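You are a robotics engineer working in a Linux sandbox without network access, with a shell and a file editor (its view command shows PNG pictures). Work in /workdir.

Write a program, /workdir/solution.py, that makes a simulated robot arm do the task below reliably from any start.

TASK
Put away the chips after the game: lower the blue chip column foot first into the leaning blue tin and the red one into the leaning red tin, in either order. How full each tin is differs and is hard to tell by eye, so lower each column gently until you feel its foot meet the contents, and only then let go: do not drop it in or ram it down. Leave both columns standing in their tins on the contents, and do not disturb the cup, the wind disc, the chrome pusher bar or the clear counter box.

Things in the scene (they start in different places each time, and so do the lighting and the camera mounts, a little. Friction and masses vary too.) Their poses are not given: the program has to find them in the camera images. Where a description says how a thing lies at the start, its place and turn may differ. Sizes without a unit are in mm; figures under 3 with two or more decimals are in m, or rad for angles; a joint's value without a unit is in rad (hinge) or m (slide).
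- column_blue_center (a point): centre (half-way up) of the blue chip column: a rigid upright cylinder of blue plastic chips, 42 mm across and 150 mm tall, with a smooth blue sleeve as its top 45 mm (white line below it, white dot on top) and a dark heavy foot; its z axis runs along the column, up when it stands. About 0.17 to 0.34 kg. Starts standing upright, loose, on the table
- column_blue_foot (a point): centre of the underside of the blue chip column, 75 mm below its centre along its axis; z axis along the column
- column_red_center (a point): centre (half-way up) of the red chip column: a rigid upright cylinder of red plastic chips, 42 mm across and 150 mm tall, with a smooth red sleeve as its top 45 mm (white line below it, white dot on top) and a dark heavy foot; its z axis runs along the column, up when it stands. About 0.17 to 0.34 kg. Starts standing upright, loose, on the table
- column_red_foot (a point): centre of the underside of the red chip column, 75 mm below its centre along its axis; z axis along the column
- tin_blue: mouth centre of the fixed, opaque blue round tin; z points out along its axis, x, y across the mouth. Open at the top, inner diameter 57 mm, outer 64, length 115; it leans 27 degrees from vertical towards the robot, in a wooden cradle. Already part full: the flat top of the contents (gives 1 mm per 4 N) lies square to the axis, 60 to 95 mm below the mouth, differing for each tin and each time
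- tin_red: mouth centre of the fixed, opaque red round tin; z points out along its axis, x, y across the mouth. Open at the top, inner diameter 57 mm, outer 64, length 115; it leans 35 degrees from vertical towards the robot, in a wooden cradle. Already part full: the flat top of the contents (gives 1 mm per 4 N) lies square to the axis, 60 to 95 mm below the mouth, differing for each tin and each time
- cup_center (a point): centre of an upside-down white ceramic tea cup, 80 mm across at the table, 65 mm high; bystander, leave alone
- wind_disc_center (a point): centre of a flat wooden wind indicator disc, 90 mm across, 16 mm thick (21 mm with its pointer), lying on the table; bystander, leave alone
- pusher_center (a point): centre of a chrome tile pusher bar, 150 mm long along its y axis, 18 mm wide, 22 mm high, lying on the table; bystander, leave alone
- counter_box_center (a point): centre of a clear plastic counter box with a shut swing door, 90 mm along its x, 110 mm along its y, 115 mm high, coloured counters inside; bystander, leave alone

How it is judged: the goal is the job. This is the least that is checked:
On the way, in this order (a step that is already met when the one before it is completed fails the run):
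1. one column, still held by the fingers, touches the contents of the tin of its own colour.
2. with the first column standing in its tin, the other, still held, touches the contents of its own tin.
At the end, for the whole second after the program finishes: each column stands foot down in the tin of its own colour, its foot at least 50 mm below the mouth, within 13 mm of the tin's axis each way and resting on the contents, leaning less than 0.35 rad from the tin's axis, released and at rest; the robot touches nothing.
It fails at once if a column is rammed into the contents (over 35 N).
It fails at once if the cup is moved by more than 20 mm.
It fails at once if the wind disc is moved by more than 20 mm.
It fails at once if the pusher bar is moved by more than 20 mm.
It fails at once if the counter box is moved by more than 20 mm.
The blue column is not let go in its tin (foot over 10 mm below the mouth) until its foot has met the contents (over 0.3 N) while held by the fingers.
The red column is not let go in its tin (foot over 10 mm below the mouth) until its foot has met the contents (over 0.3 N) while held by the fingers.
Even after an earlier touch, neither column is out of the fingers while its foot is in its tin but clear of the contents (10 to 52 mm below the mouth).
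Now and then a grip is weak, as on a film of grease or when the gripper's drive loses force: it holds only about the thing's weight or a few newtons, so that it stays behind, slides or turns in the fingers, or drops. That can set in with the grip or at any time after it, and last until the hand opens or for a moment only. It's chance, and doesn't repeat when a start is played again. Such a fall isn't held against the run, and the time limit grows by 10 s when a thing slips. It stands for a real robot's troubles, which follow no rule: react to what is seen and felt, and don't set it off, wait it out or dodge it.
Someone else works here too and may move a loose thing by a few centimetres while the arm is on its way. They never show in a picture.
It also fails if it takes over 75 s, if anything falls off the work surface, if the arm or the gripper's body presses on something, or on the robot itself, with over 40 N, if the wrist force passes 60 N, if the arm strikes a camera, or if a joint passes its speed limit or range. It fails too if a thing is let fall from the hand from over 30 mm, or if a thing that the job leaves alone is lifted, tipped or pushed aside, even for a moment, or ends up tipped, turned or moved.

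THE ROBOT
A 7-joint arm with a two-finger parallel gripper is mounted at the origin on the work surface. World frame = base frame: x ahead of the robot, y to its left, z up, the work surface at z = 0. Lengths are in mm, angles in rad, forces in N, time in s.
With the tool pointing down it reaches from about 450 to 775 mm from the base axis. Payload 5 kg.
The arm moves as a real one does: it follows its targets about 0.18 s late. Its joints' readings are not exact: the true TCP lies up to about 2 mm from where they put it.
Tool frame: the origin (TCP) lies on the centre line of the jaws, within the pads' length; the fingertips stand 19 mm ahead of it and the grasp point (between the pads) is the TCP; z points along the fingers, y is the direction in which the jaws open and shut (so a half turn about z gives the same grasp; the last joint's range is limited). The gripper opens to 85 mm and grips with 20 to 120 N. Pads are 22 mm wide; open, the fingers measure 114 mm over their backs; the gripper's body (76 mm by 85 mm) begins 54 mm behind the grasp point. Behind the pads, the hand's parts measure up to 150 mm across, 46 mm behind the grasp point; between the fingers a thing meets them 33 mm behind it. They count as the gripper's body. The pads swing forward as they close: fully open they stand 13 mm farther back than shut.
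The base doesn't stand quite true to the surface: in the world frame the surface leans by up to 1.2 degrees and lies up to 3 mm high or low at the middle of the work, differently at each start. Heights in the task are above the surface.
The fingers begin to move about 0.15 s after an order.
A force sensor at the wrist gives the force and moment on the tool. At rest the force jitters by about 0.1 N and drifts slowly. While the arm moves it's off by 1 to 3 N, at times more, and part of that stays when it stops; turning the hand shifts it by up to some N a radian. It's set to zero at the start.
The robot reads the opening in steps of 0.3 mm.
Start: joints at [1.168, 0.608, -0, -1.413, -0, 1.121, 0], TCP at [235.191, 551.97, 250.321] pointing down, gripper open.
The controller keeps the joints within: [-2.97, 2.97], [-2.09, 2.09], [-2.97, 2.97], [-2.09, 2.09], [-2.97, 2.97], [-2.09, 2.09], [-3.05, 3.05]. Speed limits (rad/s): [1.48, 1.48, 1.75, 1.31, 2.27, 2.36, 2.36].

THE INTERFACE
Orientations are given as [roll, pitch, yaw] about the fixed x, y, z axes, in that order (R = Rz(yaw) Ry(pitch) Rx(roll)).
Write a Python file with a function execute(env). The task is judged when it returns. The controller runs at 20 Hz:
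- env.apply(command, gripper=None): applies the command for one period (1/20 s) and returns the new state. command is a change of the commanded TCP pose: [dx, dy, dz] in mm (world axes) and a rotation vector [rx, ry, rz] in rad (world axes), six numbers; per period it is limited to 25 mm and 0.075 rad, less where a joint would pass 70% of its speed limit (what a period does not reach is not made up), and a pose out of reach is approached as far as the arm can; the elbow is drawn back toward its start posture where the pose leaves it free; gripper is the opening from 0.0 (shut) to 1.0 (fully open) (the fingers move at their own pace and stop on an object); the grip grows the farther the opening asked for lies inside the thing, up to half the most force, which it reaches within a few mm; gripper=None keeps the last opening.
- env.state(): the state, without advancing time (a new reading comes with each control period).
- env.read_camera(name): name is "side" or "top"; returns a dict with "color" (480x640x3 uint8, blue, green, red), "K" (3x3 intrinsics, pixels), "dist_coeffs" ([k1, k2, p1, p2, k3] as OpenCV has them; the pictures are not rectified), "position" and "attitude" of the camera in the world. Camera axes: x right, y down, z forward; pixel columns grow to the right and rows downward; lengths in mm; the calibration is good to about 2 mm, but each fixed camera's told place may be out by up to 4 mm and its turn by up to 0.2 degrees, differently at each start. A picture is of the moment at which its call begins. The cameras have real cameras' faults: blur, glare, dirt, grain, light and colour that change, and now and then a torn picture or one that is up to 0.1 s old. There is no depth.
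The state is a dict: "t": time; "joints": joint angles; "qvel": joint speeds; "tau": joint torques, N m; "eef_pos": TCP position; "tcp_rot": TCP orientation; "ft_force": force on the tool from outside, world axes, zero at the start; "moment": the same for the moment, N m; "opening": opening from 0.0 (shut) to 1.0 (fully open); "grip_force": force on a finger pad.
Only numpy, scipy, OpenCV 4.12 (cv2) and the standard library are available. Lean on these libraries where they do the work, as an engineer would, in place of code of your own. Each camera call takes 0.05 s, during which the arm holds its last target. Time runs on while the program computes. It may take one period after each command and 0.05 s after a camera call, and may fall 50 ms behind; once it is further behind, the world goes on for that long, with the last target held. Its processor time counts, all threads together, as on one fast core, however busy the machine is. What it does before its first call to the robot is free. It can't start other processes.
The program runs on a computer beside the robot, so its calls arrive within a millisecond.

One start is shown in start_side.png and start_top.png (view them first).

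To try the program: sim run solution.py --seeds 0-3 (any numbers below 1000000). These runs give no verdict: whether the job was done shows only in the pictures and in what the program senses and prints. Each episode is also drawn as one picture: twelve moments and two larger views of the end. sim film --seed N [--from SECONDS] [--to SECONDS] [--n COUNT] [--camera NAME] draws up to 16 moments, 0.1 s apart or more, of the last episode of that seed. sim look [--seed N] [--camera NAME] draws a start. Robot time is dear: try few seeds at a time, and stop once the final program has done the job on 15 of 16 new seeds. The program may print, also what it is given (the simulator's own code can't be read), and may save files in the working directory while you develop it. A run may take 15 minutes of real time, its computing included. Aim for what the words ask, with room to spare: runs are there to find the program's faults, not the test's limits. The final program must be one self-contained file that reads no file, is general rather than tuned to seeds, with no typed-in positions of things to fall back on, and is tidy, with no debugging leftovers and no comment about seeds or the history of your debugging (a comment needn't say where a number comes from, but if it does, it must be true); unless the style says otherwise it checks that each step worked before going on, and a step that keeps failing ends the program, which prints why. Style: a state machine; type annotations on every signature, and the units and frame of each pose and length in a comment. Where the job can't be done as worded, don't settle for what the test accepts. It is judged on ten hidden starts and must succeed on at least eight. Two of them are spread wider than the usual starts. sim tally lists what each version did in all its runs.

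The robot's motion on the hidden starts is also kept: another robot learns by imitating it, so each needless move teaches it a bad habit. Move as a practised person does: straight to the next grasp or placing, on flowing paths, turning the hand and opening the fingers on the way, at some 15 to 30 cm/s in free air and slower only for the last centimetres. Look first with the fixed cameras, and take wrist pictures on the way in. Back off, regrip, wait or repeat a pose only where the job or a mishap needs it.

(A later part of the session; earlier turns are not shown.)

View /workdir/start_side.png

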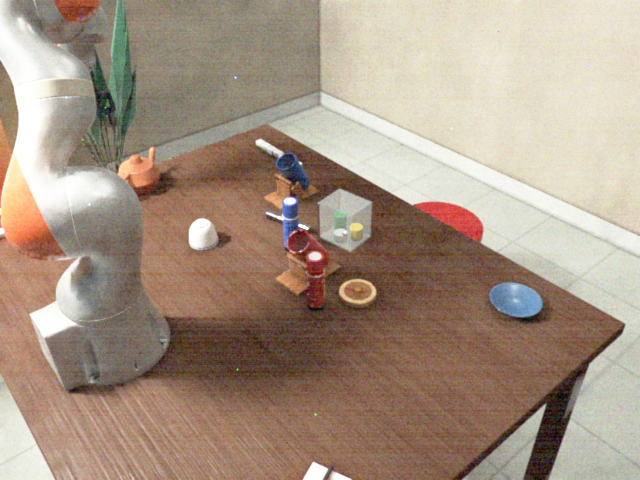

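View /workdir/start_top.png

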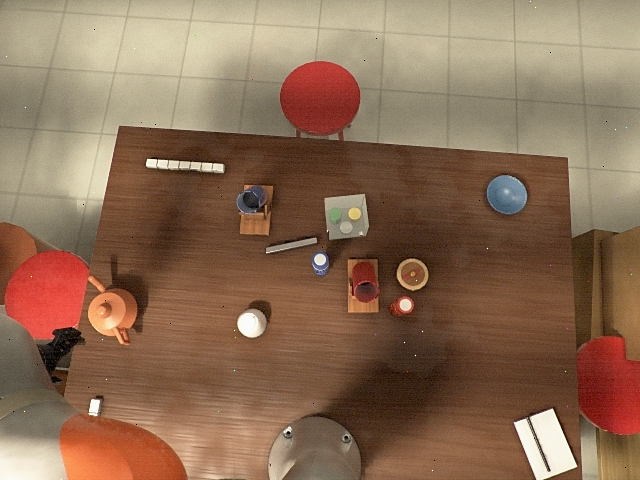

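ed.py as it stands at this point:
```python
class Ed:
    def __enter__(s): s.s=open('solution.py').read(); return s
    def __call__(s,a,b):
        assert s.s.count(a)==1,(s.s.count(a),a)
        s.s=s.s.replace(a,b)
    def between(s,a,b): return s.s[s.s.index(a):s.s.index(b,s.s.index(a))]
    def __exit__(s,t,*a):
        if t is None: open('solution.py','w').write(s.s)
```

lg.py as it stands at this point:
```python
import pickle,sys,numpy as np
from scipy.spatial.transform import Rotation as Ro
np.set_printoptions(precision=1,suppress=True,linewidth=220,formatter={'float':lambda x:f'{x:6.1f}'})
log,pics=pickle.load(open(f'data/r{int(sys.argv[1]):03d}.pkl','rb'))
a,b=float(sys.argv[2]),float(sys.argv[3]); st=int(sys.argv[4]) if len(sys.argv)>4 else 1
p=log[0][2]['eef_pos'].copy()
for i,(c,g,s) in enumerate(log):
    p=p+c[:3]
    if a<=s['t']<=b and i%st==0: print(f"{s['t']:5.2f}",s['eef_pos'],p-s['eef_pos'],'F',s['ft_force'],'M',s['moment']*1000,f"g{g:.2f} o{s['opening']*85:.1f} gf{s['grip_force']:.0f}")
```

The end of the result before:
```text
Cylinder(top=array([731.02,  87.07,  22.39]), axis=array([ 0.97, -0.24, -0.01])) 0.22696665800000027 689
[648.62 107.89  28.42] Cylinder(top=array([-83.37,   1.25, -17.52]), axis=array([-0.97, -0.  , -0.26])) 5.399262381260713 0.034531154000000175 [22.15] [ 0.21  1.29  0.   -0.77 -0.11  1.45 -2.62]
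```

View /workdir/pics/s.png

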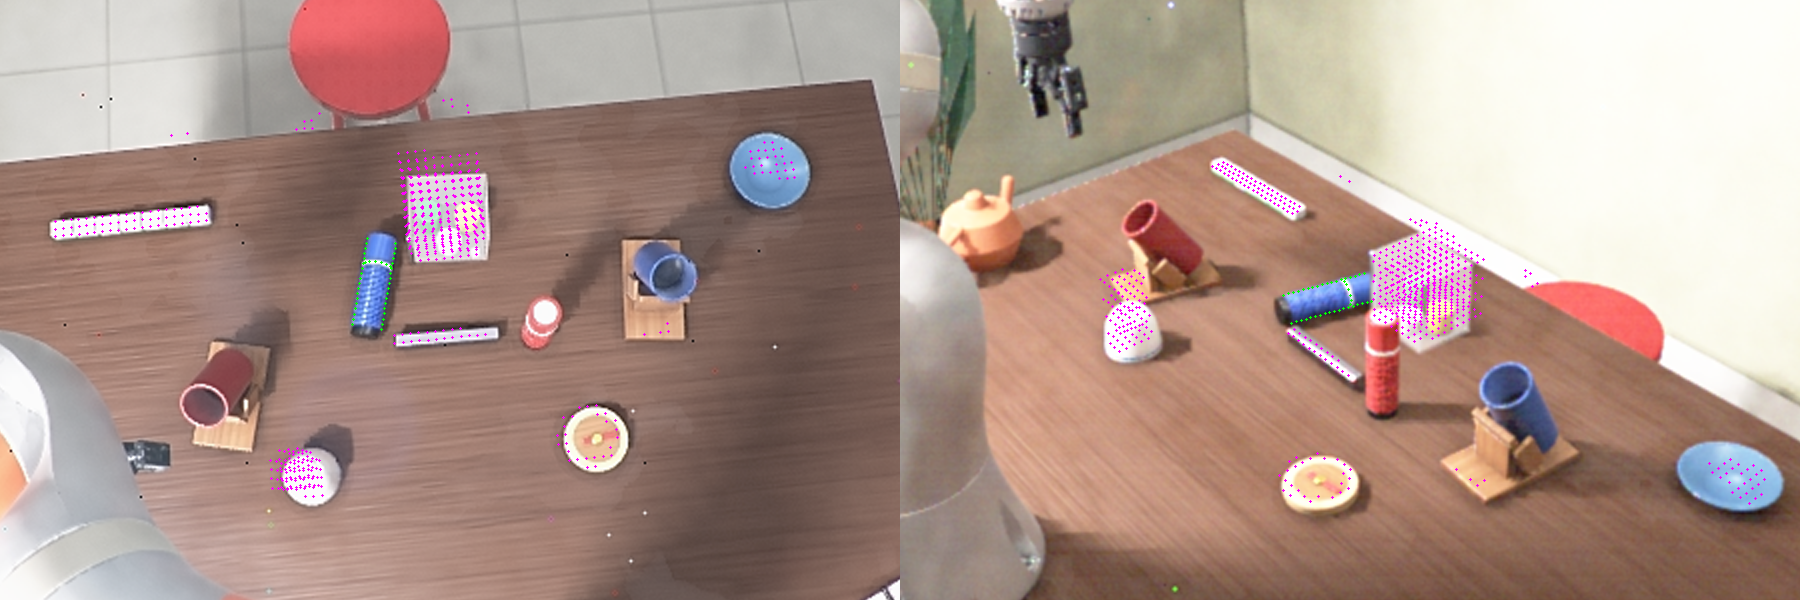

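```bash
cd /workdir; python3 - <<'E'
from ed import Ed
with Ed() as r:
    r('cv2.morphologyEx(pale.astype(np.uint8), cv2.MORPH_OPEN, np.ones((2, 2)))','cv2.medianBlur(pale.astype(np.uint8), 3)')
    r('''    best = np.argmax(picture.match(held_model(colour, 1), tops, axes(swing), coarse=True))
''','''    reluctance = 0.15  # per rad: a swing along the line of sight hardly shows, and isn't to be assumed
    best = np.argmax(picture.match(held_model(colour, 1), tops, axes(swing), coarse=True) - reluctance * np.abs(swing))
''')
    r('tops[best] + x[:, :2] @ across, axes(x[:, 2])),','tops[best] + x[:, :2] @ across, axes(x[:, 2])) - reluctance * np.abs(x[:, 2]),')
E
cat > inj_drop.txt <<'E'
_step=Arm.step;_J={'n':0,'done':set()};_init=Job.__init__
def _i(self,env): _init(self,env);_J['job']=self
Job.__init__=_i
def _s(self):
    j=_J['job']
    if self.jaws==0 and self.state['grip_force']>25 and hasattr(j,'held') and j.held is not None:
        key=len(j.placed);mode=MODES[key]
        if key not in _J['done'] and mode:
            h=self.pose;d=np.linalg.norm(h.carry(j.held).at(150)-j.tin.top)
            go={'stay':self.busy,'carry':j.foot_height(h)>140,'mouth':d<75,'tin':d<40 and j.depth(h)>20}[mode]
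            if go:_J['done'].add(key);_J['n']=14 if mode=='stay' else 5;print('inject',mode,round(self.time,2))
    if _J['n']>0 and self.jaws==0:
        _J['n']-=1;self.jaws=45.;_step(self);self.jaws=0.
    else:_step(self)
Arm.step=_s
E
(cat solution.py; echo "MODES=['stay','tin']"; cat inj_drop.txt wrap.txt) > dev.py; sim run dev.py --seeds 17,18 
(cat solution.py; echo "MODES=['carry',None]"; cat inj_drop.txt wrap.txt) > dev.py; sim run dev.py --seeds 19,20,21
```

```text
seed 17: ran (51.64 s, 0.19 s of it while the program computed)
  peaks (forces smoothed over 0.04 s; joint_speed as a share of its limit): {'wrist_N': 30.51, 'joint_speed': 0.58}
  printed:
    log 928639
    inject stay 4.24
      5.3 s  blue: the column is out of the fingers
      7.0 s  blue: found the column standing
     16.2 s  blue: the foot met the contents 97 mm below the mouth
     16.9 s  blue: the column stands in its tin
    inject tin 23.69
     24.2 s  red: the column is out of the fingers
     25.8 s  red: found the column in its tin
     48.0 s  red: the foot met the contents 90 mm below the mouth
     48.7 s  red: the column stands in its tin
seed 18: ran (33.85 s, 0.25 s of it while the program computed)
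  peaks (forces smoothed over 0.04 s; joint_speed as a share of its limit): {'wrist_N': 7.63, 'joint_speed': 0.57}; upsets: ['column_blue was moved 35 mm at 17.2 s']
  printed:
    log 785295
    inject stay 4.1
      5.2 s  red: the column is out of the fingers
      6.8 s  red: found the column standing
     15.6 s  red: the foot met the contents 84 mm below the mouth
     16.2 s  red: the column stands in its tin
     17.2 s  blue: the column has moved by 34 mm
    inject tin 23.35
     23.7 s  blue: the foot was stopped 40 mm below the mouth
     25.0 s  blue: the column is out of the fingers
     26.7 s  blue: found the column in its tin
     31.1 s  blue: the foot met the contents 90 mm below the mouth
     31.9 s  blue: the column stands in its tin
seed 17 drawn, picture: /workdir/pics/film_48_17.png
seed 18 drawn, picture: /workdir/pics/film_48_18.png
2 run
seed 19: ran (28.52 s, 0.27 s of it while the program computed)
  peaks (forces smoothed over 0.04 s; joint_speed as a share of its limit): {'wrist_N': 7.14, 'joint_speed': 0.6}
  printed:
    log 554536
    inject carry 5.47
      6.0 s  red: the column is out of the fingers
      8.2 s  red: found the column standing
     16.6 s  red: the foot met the contents 63 mm below the mouth
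     17.3 s  red: the column stands in its tin
     25.8 s  blue: the foot met the contents 63 mm below the mouth
     26.6 s  blue: the column stands in its tin
seed 20: ran (37.04 s, 0.49 s of it while the program computed)
  peaks (forces smoothed over 0.04 s; joint_speed as a share of its limit): {'wrist_N': 9.58, 'joint_speed': 0.59}; upsets: ['column_blue was moved 26 mm at 2.6 s']
  printed:
    log 553757
      3.0 s  blue: the column has moved by 25 mm
    inject carry 6.17
      6.7 s  blue: the column is out of the fingers
     11.3 s  blue: found the column fallen
     24.7 s  blue: the foot met the contents 82 mm below the mouth
     25.4 s  blue: the column stands in its tin
     34.3 s  red: the foot met the contents 74 mm below the mouth
     35.0 s  red: the column stands in its tin
seed 21: ran (40.34 s, 0.44 s of it while the program computed)
  peaks (forces smoothed over 0.04 s; joint_speed as a share of its limit): {'wrist_N': 8.35, 'joint_speed': 0.59}
  printed:
    log 597034
    inject carry 5.58
      6.1 s  blue: the column is out of the fingers
     10.0 s  blue: found the column fallen
     21.3 s  blue: the foot was stopped 5 mm below the mouth
     26.3 s  blue: the foot met the contents 69 mm below the mouth
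     27.1 s  blue: the column stands in its tin
     37.6 s  red: the foot met the contents 89 mm below the mouth
     38.4 s  red: the column stands in its tin
seed 19 drawn, picture: /workdir/pics/film_51_19.png
seed 20 drawn, picture: /workdir/pics/film_51_20.png
seed 21 drawn, picture: /workdir/pics/film_51_21.png
3 run
```

View /workdir/pics/film_51_21.png

```bash
cd /workdir; python3 lg.py 928639 25.5 48.5 8; echo; python3 lg.py 928639 5 10.5 4; echo;  python3 lg.py 597034 20.6 21.6
```

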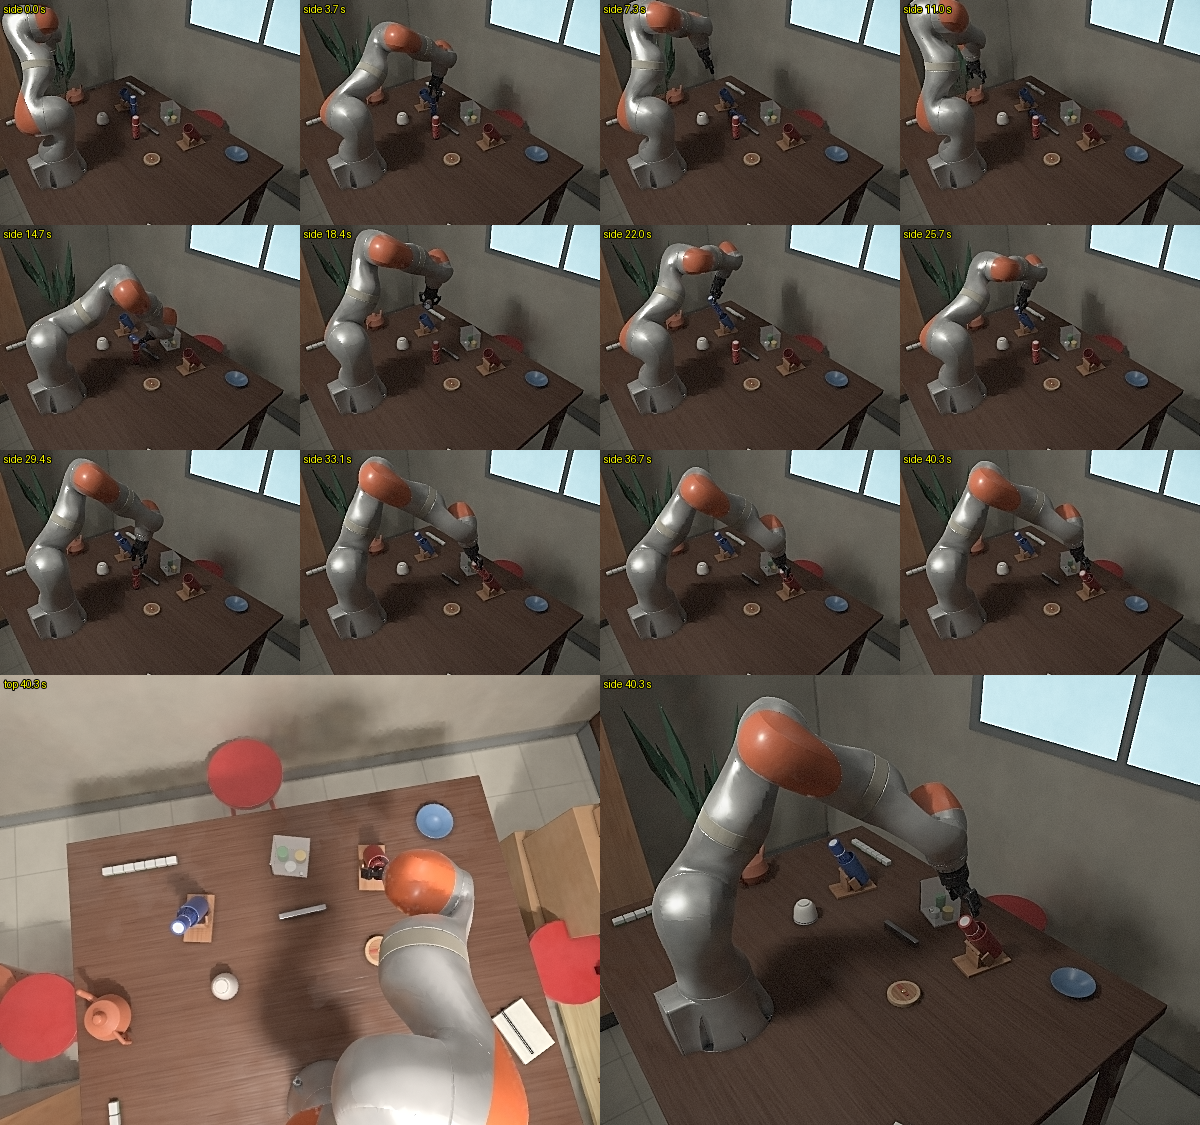

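```text
25.94 [ 476.6 -201.5  210.7] [   0.4    0.5    0.1] F [   0.2    0.2    0.1] M [ -31.2  261.4   16.3] g1.00 o84.9 gf0
26.34 [ 481.2 -196.0  209.2] [   3.4    3.4   -4.1] F [   0.5    0.0    0.2] M [ -29.4  262.1   25.6] g1.00 o84.9 gf0
26.74 [ 486.9 -192.2  195.2] [   1.7    0.3   -7.5] F [   0.2    0.6    0.9] M [ -53.6  259.8   18.9] g1.00 o84.9 gf0
27.14 [ 490.9 -191.7  177.7] [   1.7    0.2   -7.6] F [   0.8   -0.4   -0.0] M [ -48.4  261.4   24.5] g1.00 o84.9 gf0
27.54 [ 494.8 -191.1  160.2] [   1.5    0.2   -6.6] F [   0.3    0.5    0.9] M [ -59.4  261.3   21.4] g1.00 o84.9 gf0
27.94 [ 496.9 -190.9  150.5] [   0.2   -0.0   -0.6] F [   1.1   -0.1    0.4] M [ -59.8  270.3   25.8] g0.00 o84.9 gf0
28.34 [ 497.7 -192.5  150.6] [  -0.8    1.6   -0.5] F [  -0.9  -17.8   12.5] M [-3866.3  -90.9 -1245.4] g0.00 o41.2 gf58
28.74 [ 495.5 -192.6  153.6] [  -2.2    1.2    1.7] F [   7.1  -14.8   -2.5] M [-3609.4 -915.4 -1168.3] g0.00 o41.2 gf60
29.14 [ 493.8 -192.6  156.0] [  -0.7    1.2   -0.3] F [   7.3  -13.6   -2.5] M [-3265.2 -1033.0 -1086.8] g0.00 o41.2 gf60
29.54 [ 493.8 -192.6  156.1] [  -0.8    1.4   -0.5] F [   7.4  -13.8   -2.0] M [-3322.6 -1040.4 -1100.6] g0.00 o41.2 gf61
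29.94 [ 493.5 -192.3  156.0] [  -1.1    2.2   -0.7] F [   8.2  -21.3   -1.1] M [-5007.4 -1323.8 -1639.0] g0.00 o41.2 gf63
30.34 [ 493.6 -192.3  155.8] [  -0.8    1.3   -0.3] F [   5.0  -21.9    4.9] M [-5036.4 -990.3 -1621.8] g0.00 o41.2 gf63
30.74 [ 493.8 -192.5  155.7] [  -0.8    1.3   -0.2] F [   3.8  -17.2    4.5] M [-3947.7 -766.9 -1275.6] g0.00 o41.2 gf61
31.14 [ 494.1 -192.5  155.4] [  -0.8    1.2   -0.2] F [   3.5  -17.2    5.2] M [-3867.8 -655.8 -1221.9] g0.00 o41.2 gf61
31.54 [ 494.2 -192.5  155.4] [  -0.1    2.0   -1.6] F [   2.5  -16.3    5.4] M [-3712.8 -631.8 -1190.2] g0.00 o41.2 gf61
31.94 [ 494.3 -192.5  155.2] [  -0.3    1.8   -1.2] F [   4.3  -16.1    2.7] M [-3637.8 -786.8 -1179.6] g0.00 o41.2 gf61
32.34 [ 494.5 -192.5  155.0] [  -0.5    1.6   -0.9] F [   6.8  -15.3   -1.7] M [-3604.5 -1032.3 -1195.0] g0.00 o41.2 gf61
32.74 [ 494.7 -192.5  154.8] [  -0.6    1.4   -0.6] F [   7.1  -15.5   -2.4] M [-3609.5 -1079.2 -1192.0] g0.00 o41.2 gf61
33.14 [ 494.9 -192.4  154.5] [  -0.7    1.3   -0.4] F [   7.3  -15.6   -2.8] M [-3696.2 -1086.0 -1236.2] g0.00 o41.2 gf61
33.54 [ 495.1 -192.4  154.2] [  -0.8    1.3   -0.3] F [   7.2  -16.4   -2.3] M [-3832.5 -1076.5 -1255.3] g0.00 o41.2 gf61
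33.94 [ 495.4 -192.3  153.9] [  -0.8    1.3   -0.2] F [   5.7  -17.4    0.7] M [-4020.3 -906.1 -1291.7] g0.00 o41.2 gf61
34.34 [ 495.6 -192.2  153.7] [  -0.9    1.2   -0.2] F [   3.7  -18.8    4.2] M [-4247.7 -770.2 -1360.4] g0.00 o41.2 gf61
34.74 [ 495.7 -192.1  153.5] [  -0.8    1.2   -0.2] F [   2.8  -19.7    6.7] M [-4489.8 -674.0 -1414.3] g0.00 o41.2 gf61
35.14 [ 495.8 -192.2  153.5] [  -0.4    2.5   -1.5] F [   2.6  -18.5    6.9] M [-4155.2 -610.4 -1306.7] g0.00 o41.2 gf61
35.54 [ 495.9 -192.2  153.4] [  -0.5    2.2   -1.2] F [   4.3  -17.3    3.0] M [-4001.2 -814.3 -1288.2] g0.00 o41.2 gf61
35.94 [ 496.1 -192.2  153.3] [  -0.6    1.9   -0.9] F [   6.2  -16.7    0.2] M [-3894.8 -977.8 -1259.3] g0.00 o41.2 gf60
36.34 [ 496.2 -192.2  153.1] [  -0.6    1.6   -0.6] F [   5.7  -16.2   -0.5] M [-3819.7 -935.5 -1233.2] g0.00 o41.2 gf60
36.74 [ 496.3 -192.1  152.9] [  -0.7    1.4   -0.5] F [   5.5  -16.4    0.1] M [-3866.6 -880.6 -1236.4] g0.00 o41.2 gf60
37.14 [ 496.5 -192.1  152.8] [  -0.7    1.3   -0.4] F [   4.0  -17.6    2.5] M [-4013.2 -760.4 -1273.6] g0.00 o41.2 gf60
37.54 [ 496.6 -192.0  152.6] [  -0.8    1.3   -0.3] F [   2.8  -18.9    5.5] M [-4242.8 -606.3 -1314.1] g0.00 o41.2 gf60
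37.94 [ 496.7 -191.9  152.5] [  -0.8    1.2   -0.3] F [   0.6  -20.5    9.8] M [-4466.6 -402.3 -1349.3] g0.00 o41.2 gf61
38.34 [ 496.8 -191.9  152.4] [  -0.7    1.2   -0.3] F [  -0.4  -21.8   11.9] M [-4745.4 -310.4 -1415.1] g0.00 o41.2 gf61
38.74 [ 496.8 -191.9  152.4] [  -0.5    2.8   -1.4] F [   0.4  -19.6   10.2] M [-4356.8 -362.7 -1311.1] g0.00 o41.2 gf60
39.14 [ 496.9 -191.9  152.4] [  -0.6    2.4   -1.1] F [   2.1  -18.0    6.5] M [-4052.0 -529.2 -1233.5] g0.00 o41.2 gf60
39.54 [ 496.9 -192.0  152.3] [  -0.6    2.0   -0.8] F [   4.3  -17.2    3.3] M [-3898.2 -678.7 -1188.1] g0.00 o41.2 gf60
39.94 [ 497.0 -192.0  152.3] [  -0.6    1.7   -0.7] F [   3.3  -16.7    4.2] M [-3802.4 -563.8 -1134.0] g0.00 o41.2 gf60
40.34 [ 497.0 -191.9  152.2] [  -0.7    1.4   -0.5] F [   3.5  -17.1    3.9] M [-3838.5 -562.8 -1143.2] g0.00 o41.2 gf60
40.74 [ 497.1 -191.9  152.1] [  -0.7    1.3   -0.4] F [   2.0  -17.8    6.4] M [-3990.6 -426.9 -1174.8] g0.00 o41.2 gf60
41.14 [ 497.2 -191.8  152.1] [  -0.7    1.3   -0.4] F [   1.4  -19.2    7.6] M [-4290.2 -405.1 -1275.0] g0.00 o41.2 gf60
41.54 [ 497.3 -191.7  152.0] [  -0.7    1.2   -0.3] F [  -0.4  -20.9   11.4] M [-4623.8 -251.6 -1355.8] g0.00 o41.2 gf60
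41.94 [ 497.3 -191.6  152.0] [  -0.7    1.2   -0.3] F [  -2.8  -22.8   15.1] M [-4969.9  -12.9 -1429.3] g0.00 o41.2 gf60
42.34 [ 497.3 -191.7  152.0] [  -0.6    3.0   -1.3] F [   0.3  -20.2   10.5] M [-4492.3 -311.4 -1321.2] g0.00 o41.2 gf60
42.74 [ 497.3 -191.7  152.0] [  -0.6    2.5   -1.1] F [   1.0  -18.5    8.0] M [-4090.0 -374.6 -1220.0] g0.00 o41.2 gf60
43.14 [ 497.3 -191.8  152.0] [  -0.6    2.1   -0.8] F [   2.7  -17.4    5.4] M [-3917.3 -492.1 -1175.8] g0.00 o41.2 gf60
43.54 [ 497.3 -191.8  152.0] [  -0.6    1.7   -0.7] F [   2.4  -17.3    5.0] M [-3800.5 -441.4 -1116.2] g0.00 o41.2 gf60
43.94 [ 497.3 -191.7  152.0] [  -0.6    1.5   -0.5] F [   1.7  -17.7    6.2] M [-3860.5 -352.7 -1122.2] g0.00 o41.2 gf60
44.34 [ 497.3 -191.7  152.0] [  -0.7    1.3   -0.4] F [   1.9  -18.6    6.4] M [-4021.0 -379.2 -1163.7] g0.00 o41.2 gf60
44.74 [ 497.3 -191.6  152.0] [  -0.7    1.3   -0.4] F [   1.2  -20.1    8.5] M [-4346.2 -246.3 -1245.3] g0.00 o41.2 gf60
45.14 [ 497.4 -191.5  151.9] [  -0.7    1.2   -0.4] F [  -0.7  -21.8   12.1] M [-4690.2  -87.2 -1334.8] g0.00 o41.2 gf60
45.54 [ 497.4 -191.4  151.9] [  -0.7    1.2   -0.3] F [  -1.9  -23.4   14.4] M [-5054.2   39.3 -1440.6] g0.00 o41.2 gf60
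45.94 [ 497.4 -191.5  152.0] [  -0.6    3.0   -1.2] F [   0.1  -21.0   10.4] M [-4518.0 -187.5 -1289.5] g0.00 o41.2 gf60
46.34 [ 497.3 -191.5  152.0] [  -0.6    2.5   -1.0] F [   2.0  -19.1    7.4] M [-4131.9 -351.3 -1197.0] g0.00 o41.2 gf60
46.74 [ 497.3 -191.6  152.0] [  -0.6    2.1   -0.8] F [   2.7  -18.0    5.7] M [-3965.7 -388.3 -1157.0] g0.00 o41.2 gf60
47.14 [ 497.3 -191.6  152.1] [  -0.6    1.7   -0.6] F [   2.8  -17.5    5.4] M [-3877.4 -385.8 -1133.9] g0.00 o41.2 gf60
47.54 [ 497.2 -191.6  152.1] [  -0.6    1.5   -0.5] F [   2.8  -18.0    5.4] M [-3933.8 -358.0 -1141.5] g0.00 o41.2 gf60
47.94 [ 497.3 -191.4  152.0] [  -0.7    1.3   -0.4] F [   0.4  -22.6   10.1] M [-4851.5 -211.2 -1386.5] g0.00 o41.2 gf60
48.39 [ 496.6 -190.0  151.5] [  -0.2   -0.0    1.2] F [   0.3    0.6    0.4] M [ -48.6  263.7    5.6] g1.00 o68.5 gf0

 5.19 [ 428.3   76.6  222.4] [  -0.1   -0.1    2.2] F [   0.0   -0.4    0.6] M [ -12.8 -275.5    1.7] g0.00 o31.9 gf0
 5.39 [ 428.2   76.5  224.4] [  -0.0   -0.0    0.3] F [  -0.1    0.0    0.1] M [   7.3 -280.2    5.4] g1.00 o1.9 gf0
 5.59 [ 428.2   76.5  224.7] [   0.0   -0.0    0.0] F [  -0.1   -0.4   -0.0] M [   6.3 -282.8   -2.3] g1.00 o20.9 gf0
 5.79 [ 428.1   76.5  224.7] [   0.0   -0.0    0.0] F [   0.0   -0.1    0.0] M [   8.8 -280.7   -7.6] g1.00 o50.6 gf0
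 5.99 [ 428.2   76.5  224.8] [   0.5   -0.0    1.7] F [   0.2   -0.1   -0.2] M [  -1.4 -277.8    2.4] g1.00 o78.7 gf0
 6.19 [ 429.2   76.5  228.7] [   2.2   -0.1    8.1] F [   0.3    0.5   -0.5] M [ -21.3 -261.9   11.4] g1.00 o84.9 gf0
 6.39 [ 431.9   76.4  238.6] [   2.2   -0.1    8.4] F [   0.3   -0.3   -0.2] M [   1.6 -262.6   14.8] g1.00 o84.9 gf0
 6.59 [ 434.0   76.3  246.6] [   0.6   -0.0    2.3] F [   0.7    0.3    0.4] M [ -28.3 -273.1    4.3] g1.00 o84.9 gf0
 6.89 [ 434.6   76.3  248.7] [   0.0   -0.0    0.1] F [   0.0   -0.2    0.0] M [  -2.7 -278.9    1.6] g1.00 o84.9 gf0
 7.19 [ 434.7   76.3  248.6] [   1.0   -0.1   -4.7] F [  -0.2   -0.4    0.5] M [  13.8 -257.8    8.9] g1.00 o84.9 gf0
 7.44 [ 437.1   76.2  237.8] [   3.4   -0.2  -20.1] F [   1.0    0.4    1.2] M [   3.1 -243.2    7.8] g1.00 o84.9 gf0
 7.69 [ 441.4   76.0  205.1] [   0.6   -0.1  -19.4] F [   0.1    0.0   -1.2] M [   1.2 -296.1   -0.1] g1.00 o84.9 gf0
 7.89 [ 440.9   76.0  183.0] [  -3.5    0.1  -17.5] F [   1.1    0.1   -0.2] M [ -34.1 -293.9    4.4] g1.00 o84.9 gf0
 8.14 [ 436.4   76.2  161.7] [  -4.1    0.1  -15.5] F [   1.2   -0.8    0.6] M [  -2.2 -264.4   11.5] g1.00 o84.9 gf0
 8.34 [ 431.9   76.3  144.6] [  -3.1    0.1  -11.4] F [  -0.4    0.2   -0.5] M [  -9.6 -270.4    9.1] g1.00 o84.9 gf0
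 8.54 [ 428.9   76.4  133.5] [  -1.0    0.0   -3.8] F [  -0.1    0.3   -0.6] M [ -20.9 -266.3    7.4] g1.00 o84.9 gf0
 8.79 [ 427.9   76.5  130.0] [  -0.0   -0.0   -0.3] F [   0.3    0.2    0.0] M [ -22.8 -265.8   13.8] g0.00 o72.8 gf0
 8.99 [ 427.9   76.5  129.7] [   0.0    0.0   -0.1] F [   0.4   -0.5    0.8] M [-180.7 -235.9   45.4] g0.00 o43.6 gf0
 9.19 [ 427.8   76.5  130.6] [   0.1   -0.0    6.6] F [   0.4    0.4   -3.3] M [ -24.5 -400.2    6.6] g0.00 o40.7 gf60
 9.39 [ 427.8   76.5  142.4] [   0.1   -0.0   22.2] F [  -0.1   -0.9   -3.2] M [  -4.5 -413.6   15.5] g0.00 o40.7 gf60
 9.59 [ 428.1   76.5  172.0] [  -0.2   -0.1   32.7] F [  -0.3   -0.8   -1.9] M [   3.3 -400.6   10.8] g0.00 o40.7 gf60
 9.84 [ 428.2   76.6  216.2] [  -0.4   -0.1   28.5] F [   1.4   -0.9   -2.0] M [   6.1 -394.5   12.3] g0.00 o40.7 gf60
10.04 [ 429.2   76.1  249.4] [   4.7   -2.4   26.0] F [  -0.9    1.1   -1.9] M [  38.0 -340.5    3.7] g0.00 o40.7 gf60
10.24 [ 437.8   72.2  275.3] [  14.6   -6.8   12.0] F [   0.5    0.3   -0.8] M [  26.8 -195.8    4.4] g0.00 o40.7 gf60
10.44 [ 456.6   63.6  284.8] [  17.4   -7.4    1.9] F [  -0.4   -0.4   -2.4] M [ -11.0   49.4   15.5] g0.00 o40.7 gf60

20.64 [ 536.5  312.9  248.9] [   0.8   -0.1   -1.5] F [   0.2   -0.5   -2.1] M [ -95.5 -572.3   15.9] g0.00 o40.2 gf60
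20.69 [ 536.8  312.9  248.5] [   0.8   -0.1   -1.5] F [   0.2   -0.5   -2.1] M [-103.3 -577.6    9.0] g0.00 o40.2 gf60
20.74 [ 537.0  312.8  248.0] [   0.8   -0.1   -1.5] F [   0.3   -0.7   -2.0] M [-102.0 -580.7   11.2] g0.00 o40.2 gf60
20.79 [ 537.2  312.8  247.6] [   0.8   -0.1   -1.5] F [   0.3   -0.5   -1.7] M [ -98.8 -579.8   14.2] g0.00 o40.2 gf60
20.84 [ 537.4  312.7  247.1] [   0.8   -0.1   -1.5] F [   0.1   -0.2   -1.7] M [ -98.7 -567.3    6.8] g0.00 o40.2 gf60
20.89 [ 537.7  312.7  246.7] [   0.8   -0.1   -1.5] F [  -0.2   -0.8   -2.0] M [ -96.6 -584.7   20.6] g0.00 o40.2 gf60
20.94 [ 537.9  312.7  246.2] [   0.8   -0.1   -1.5] F [   0.4   -0.4   -1.6] M [ -96.3 -574.9    5.1] g0.00 o40.2 gf60
20.99 [ 538.1  312.6  245.8] [   0.8   -0.1   -1.5] F [   0.4    0.0   -1.8] M [-111.7 -572.9    2.6] g0.00 o40.2 gf60
21.04 [ 538.3  312.6  245.3] [   0.8   -0.1   -1.5] F [   0.1    0.3   -1.9] M [-110.6 -573.9   -3.8] g0.00 o40.2 gf60
21.09 [ 538.6  312.5  244.9] [   0.8   -0.1   -1.5] F [   0.5    0.3   -1.8] M [-113.9 -571.7   -0.7] g0.00 o40.2 gf60
21.14 [ 538.8  312.5  244.5] [   0.8   -0.1   -1.5] F [   0.6    0.2   -1.5] M [-103.7 -571.5    1.9] g0.00 o40.2 gf60
21.19 [ 539.0  312.4  244.0] [   0.9   -0.2   -1.6] F [   0.6   -0.2   -1.9] M [-108.5 -573.0   -2.1] g0.00 o40.2 gf60
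21.24 [ 539.2  312.4  243.5] [   1.1   -0.2   -1.9] F [   0.6   -0.2   -1.5] M [ -99.6 -561.6   -7.6] g0.00 o40.2 gf60
21.29 [ 539.5  312.4  243.0] [   1.3   -0.2   -2.5] F [   0.4    0.2   -1.7] M [-102.3 -560.2   -0.7] g0.00 o40.2 gf60
21.34 [ 539.8  312.3  242.4] [   1.7   -0.3   -3.2] F [  -3.0   -0.5    2.9] M [  12.9  323.1   87.1] g0.00 o40.2 gf61
21.39 [ 539.9  312.3  241.9] [  -4.3    0.8    8.9] F [  -6.0   -0.5    9.1] M [ 144.5 1448.6  182.6] g0.00 o40.2 gf61
21.44 [ 539.5  312.3  242.6] [  -4.4    0.8    9.1] F [   0.3   -0.1   -4.1] M [-141.9 -674.3   24.5] g0.00 o40.2 gf60
21.49 [ 538.5  312.5  244.8] [  -3.9    0.8    8.1] F [  -0.2   -1.0   -2.0] M [-100.2 -577.7   11.5] g0.00 o40.2 gf60
21.54 [ 537.3  312.8  247.3] [  -3.6    0.6    7.2] F [  -0.5   -0.3   -1.9] M [-105.6 -567.0    4.6] g0.00 o40.2 gf60
21.59 [ 536.2  313.0  249.6] [  -3.5    0.6    7.1] F [  -0.8   -0.2   -1.4] M [-104.5 -574.0    3.5] g0.00 o40.2 gf60
```

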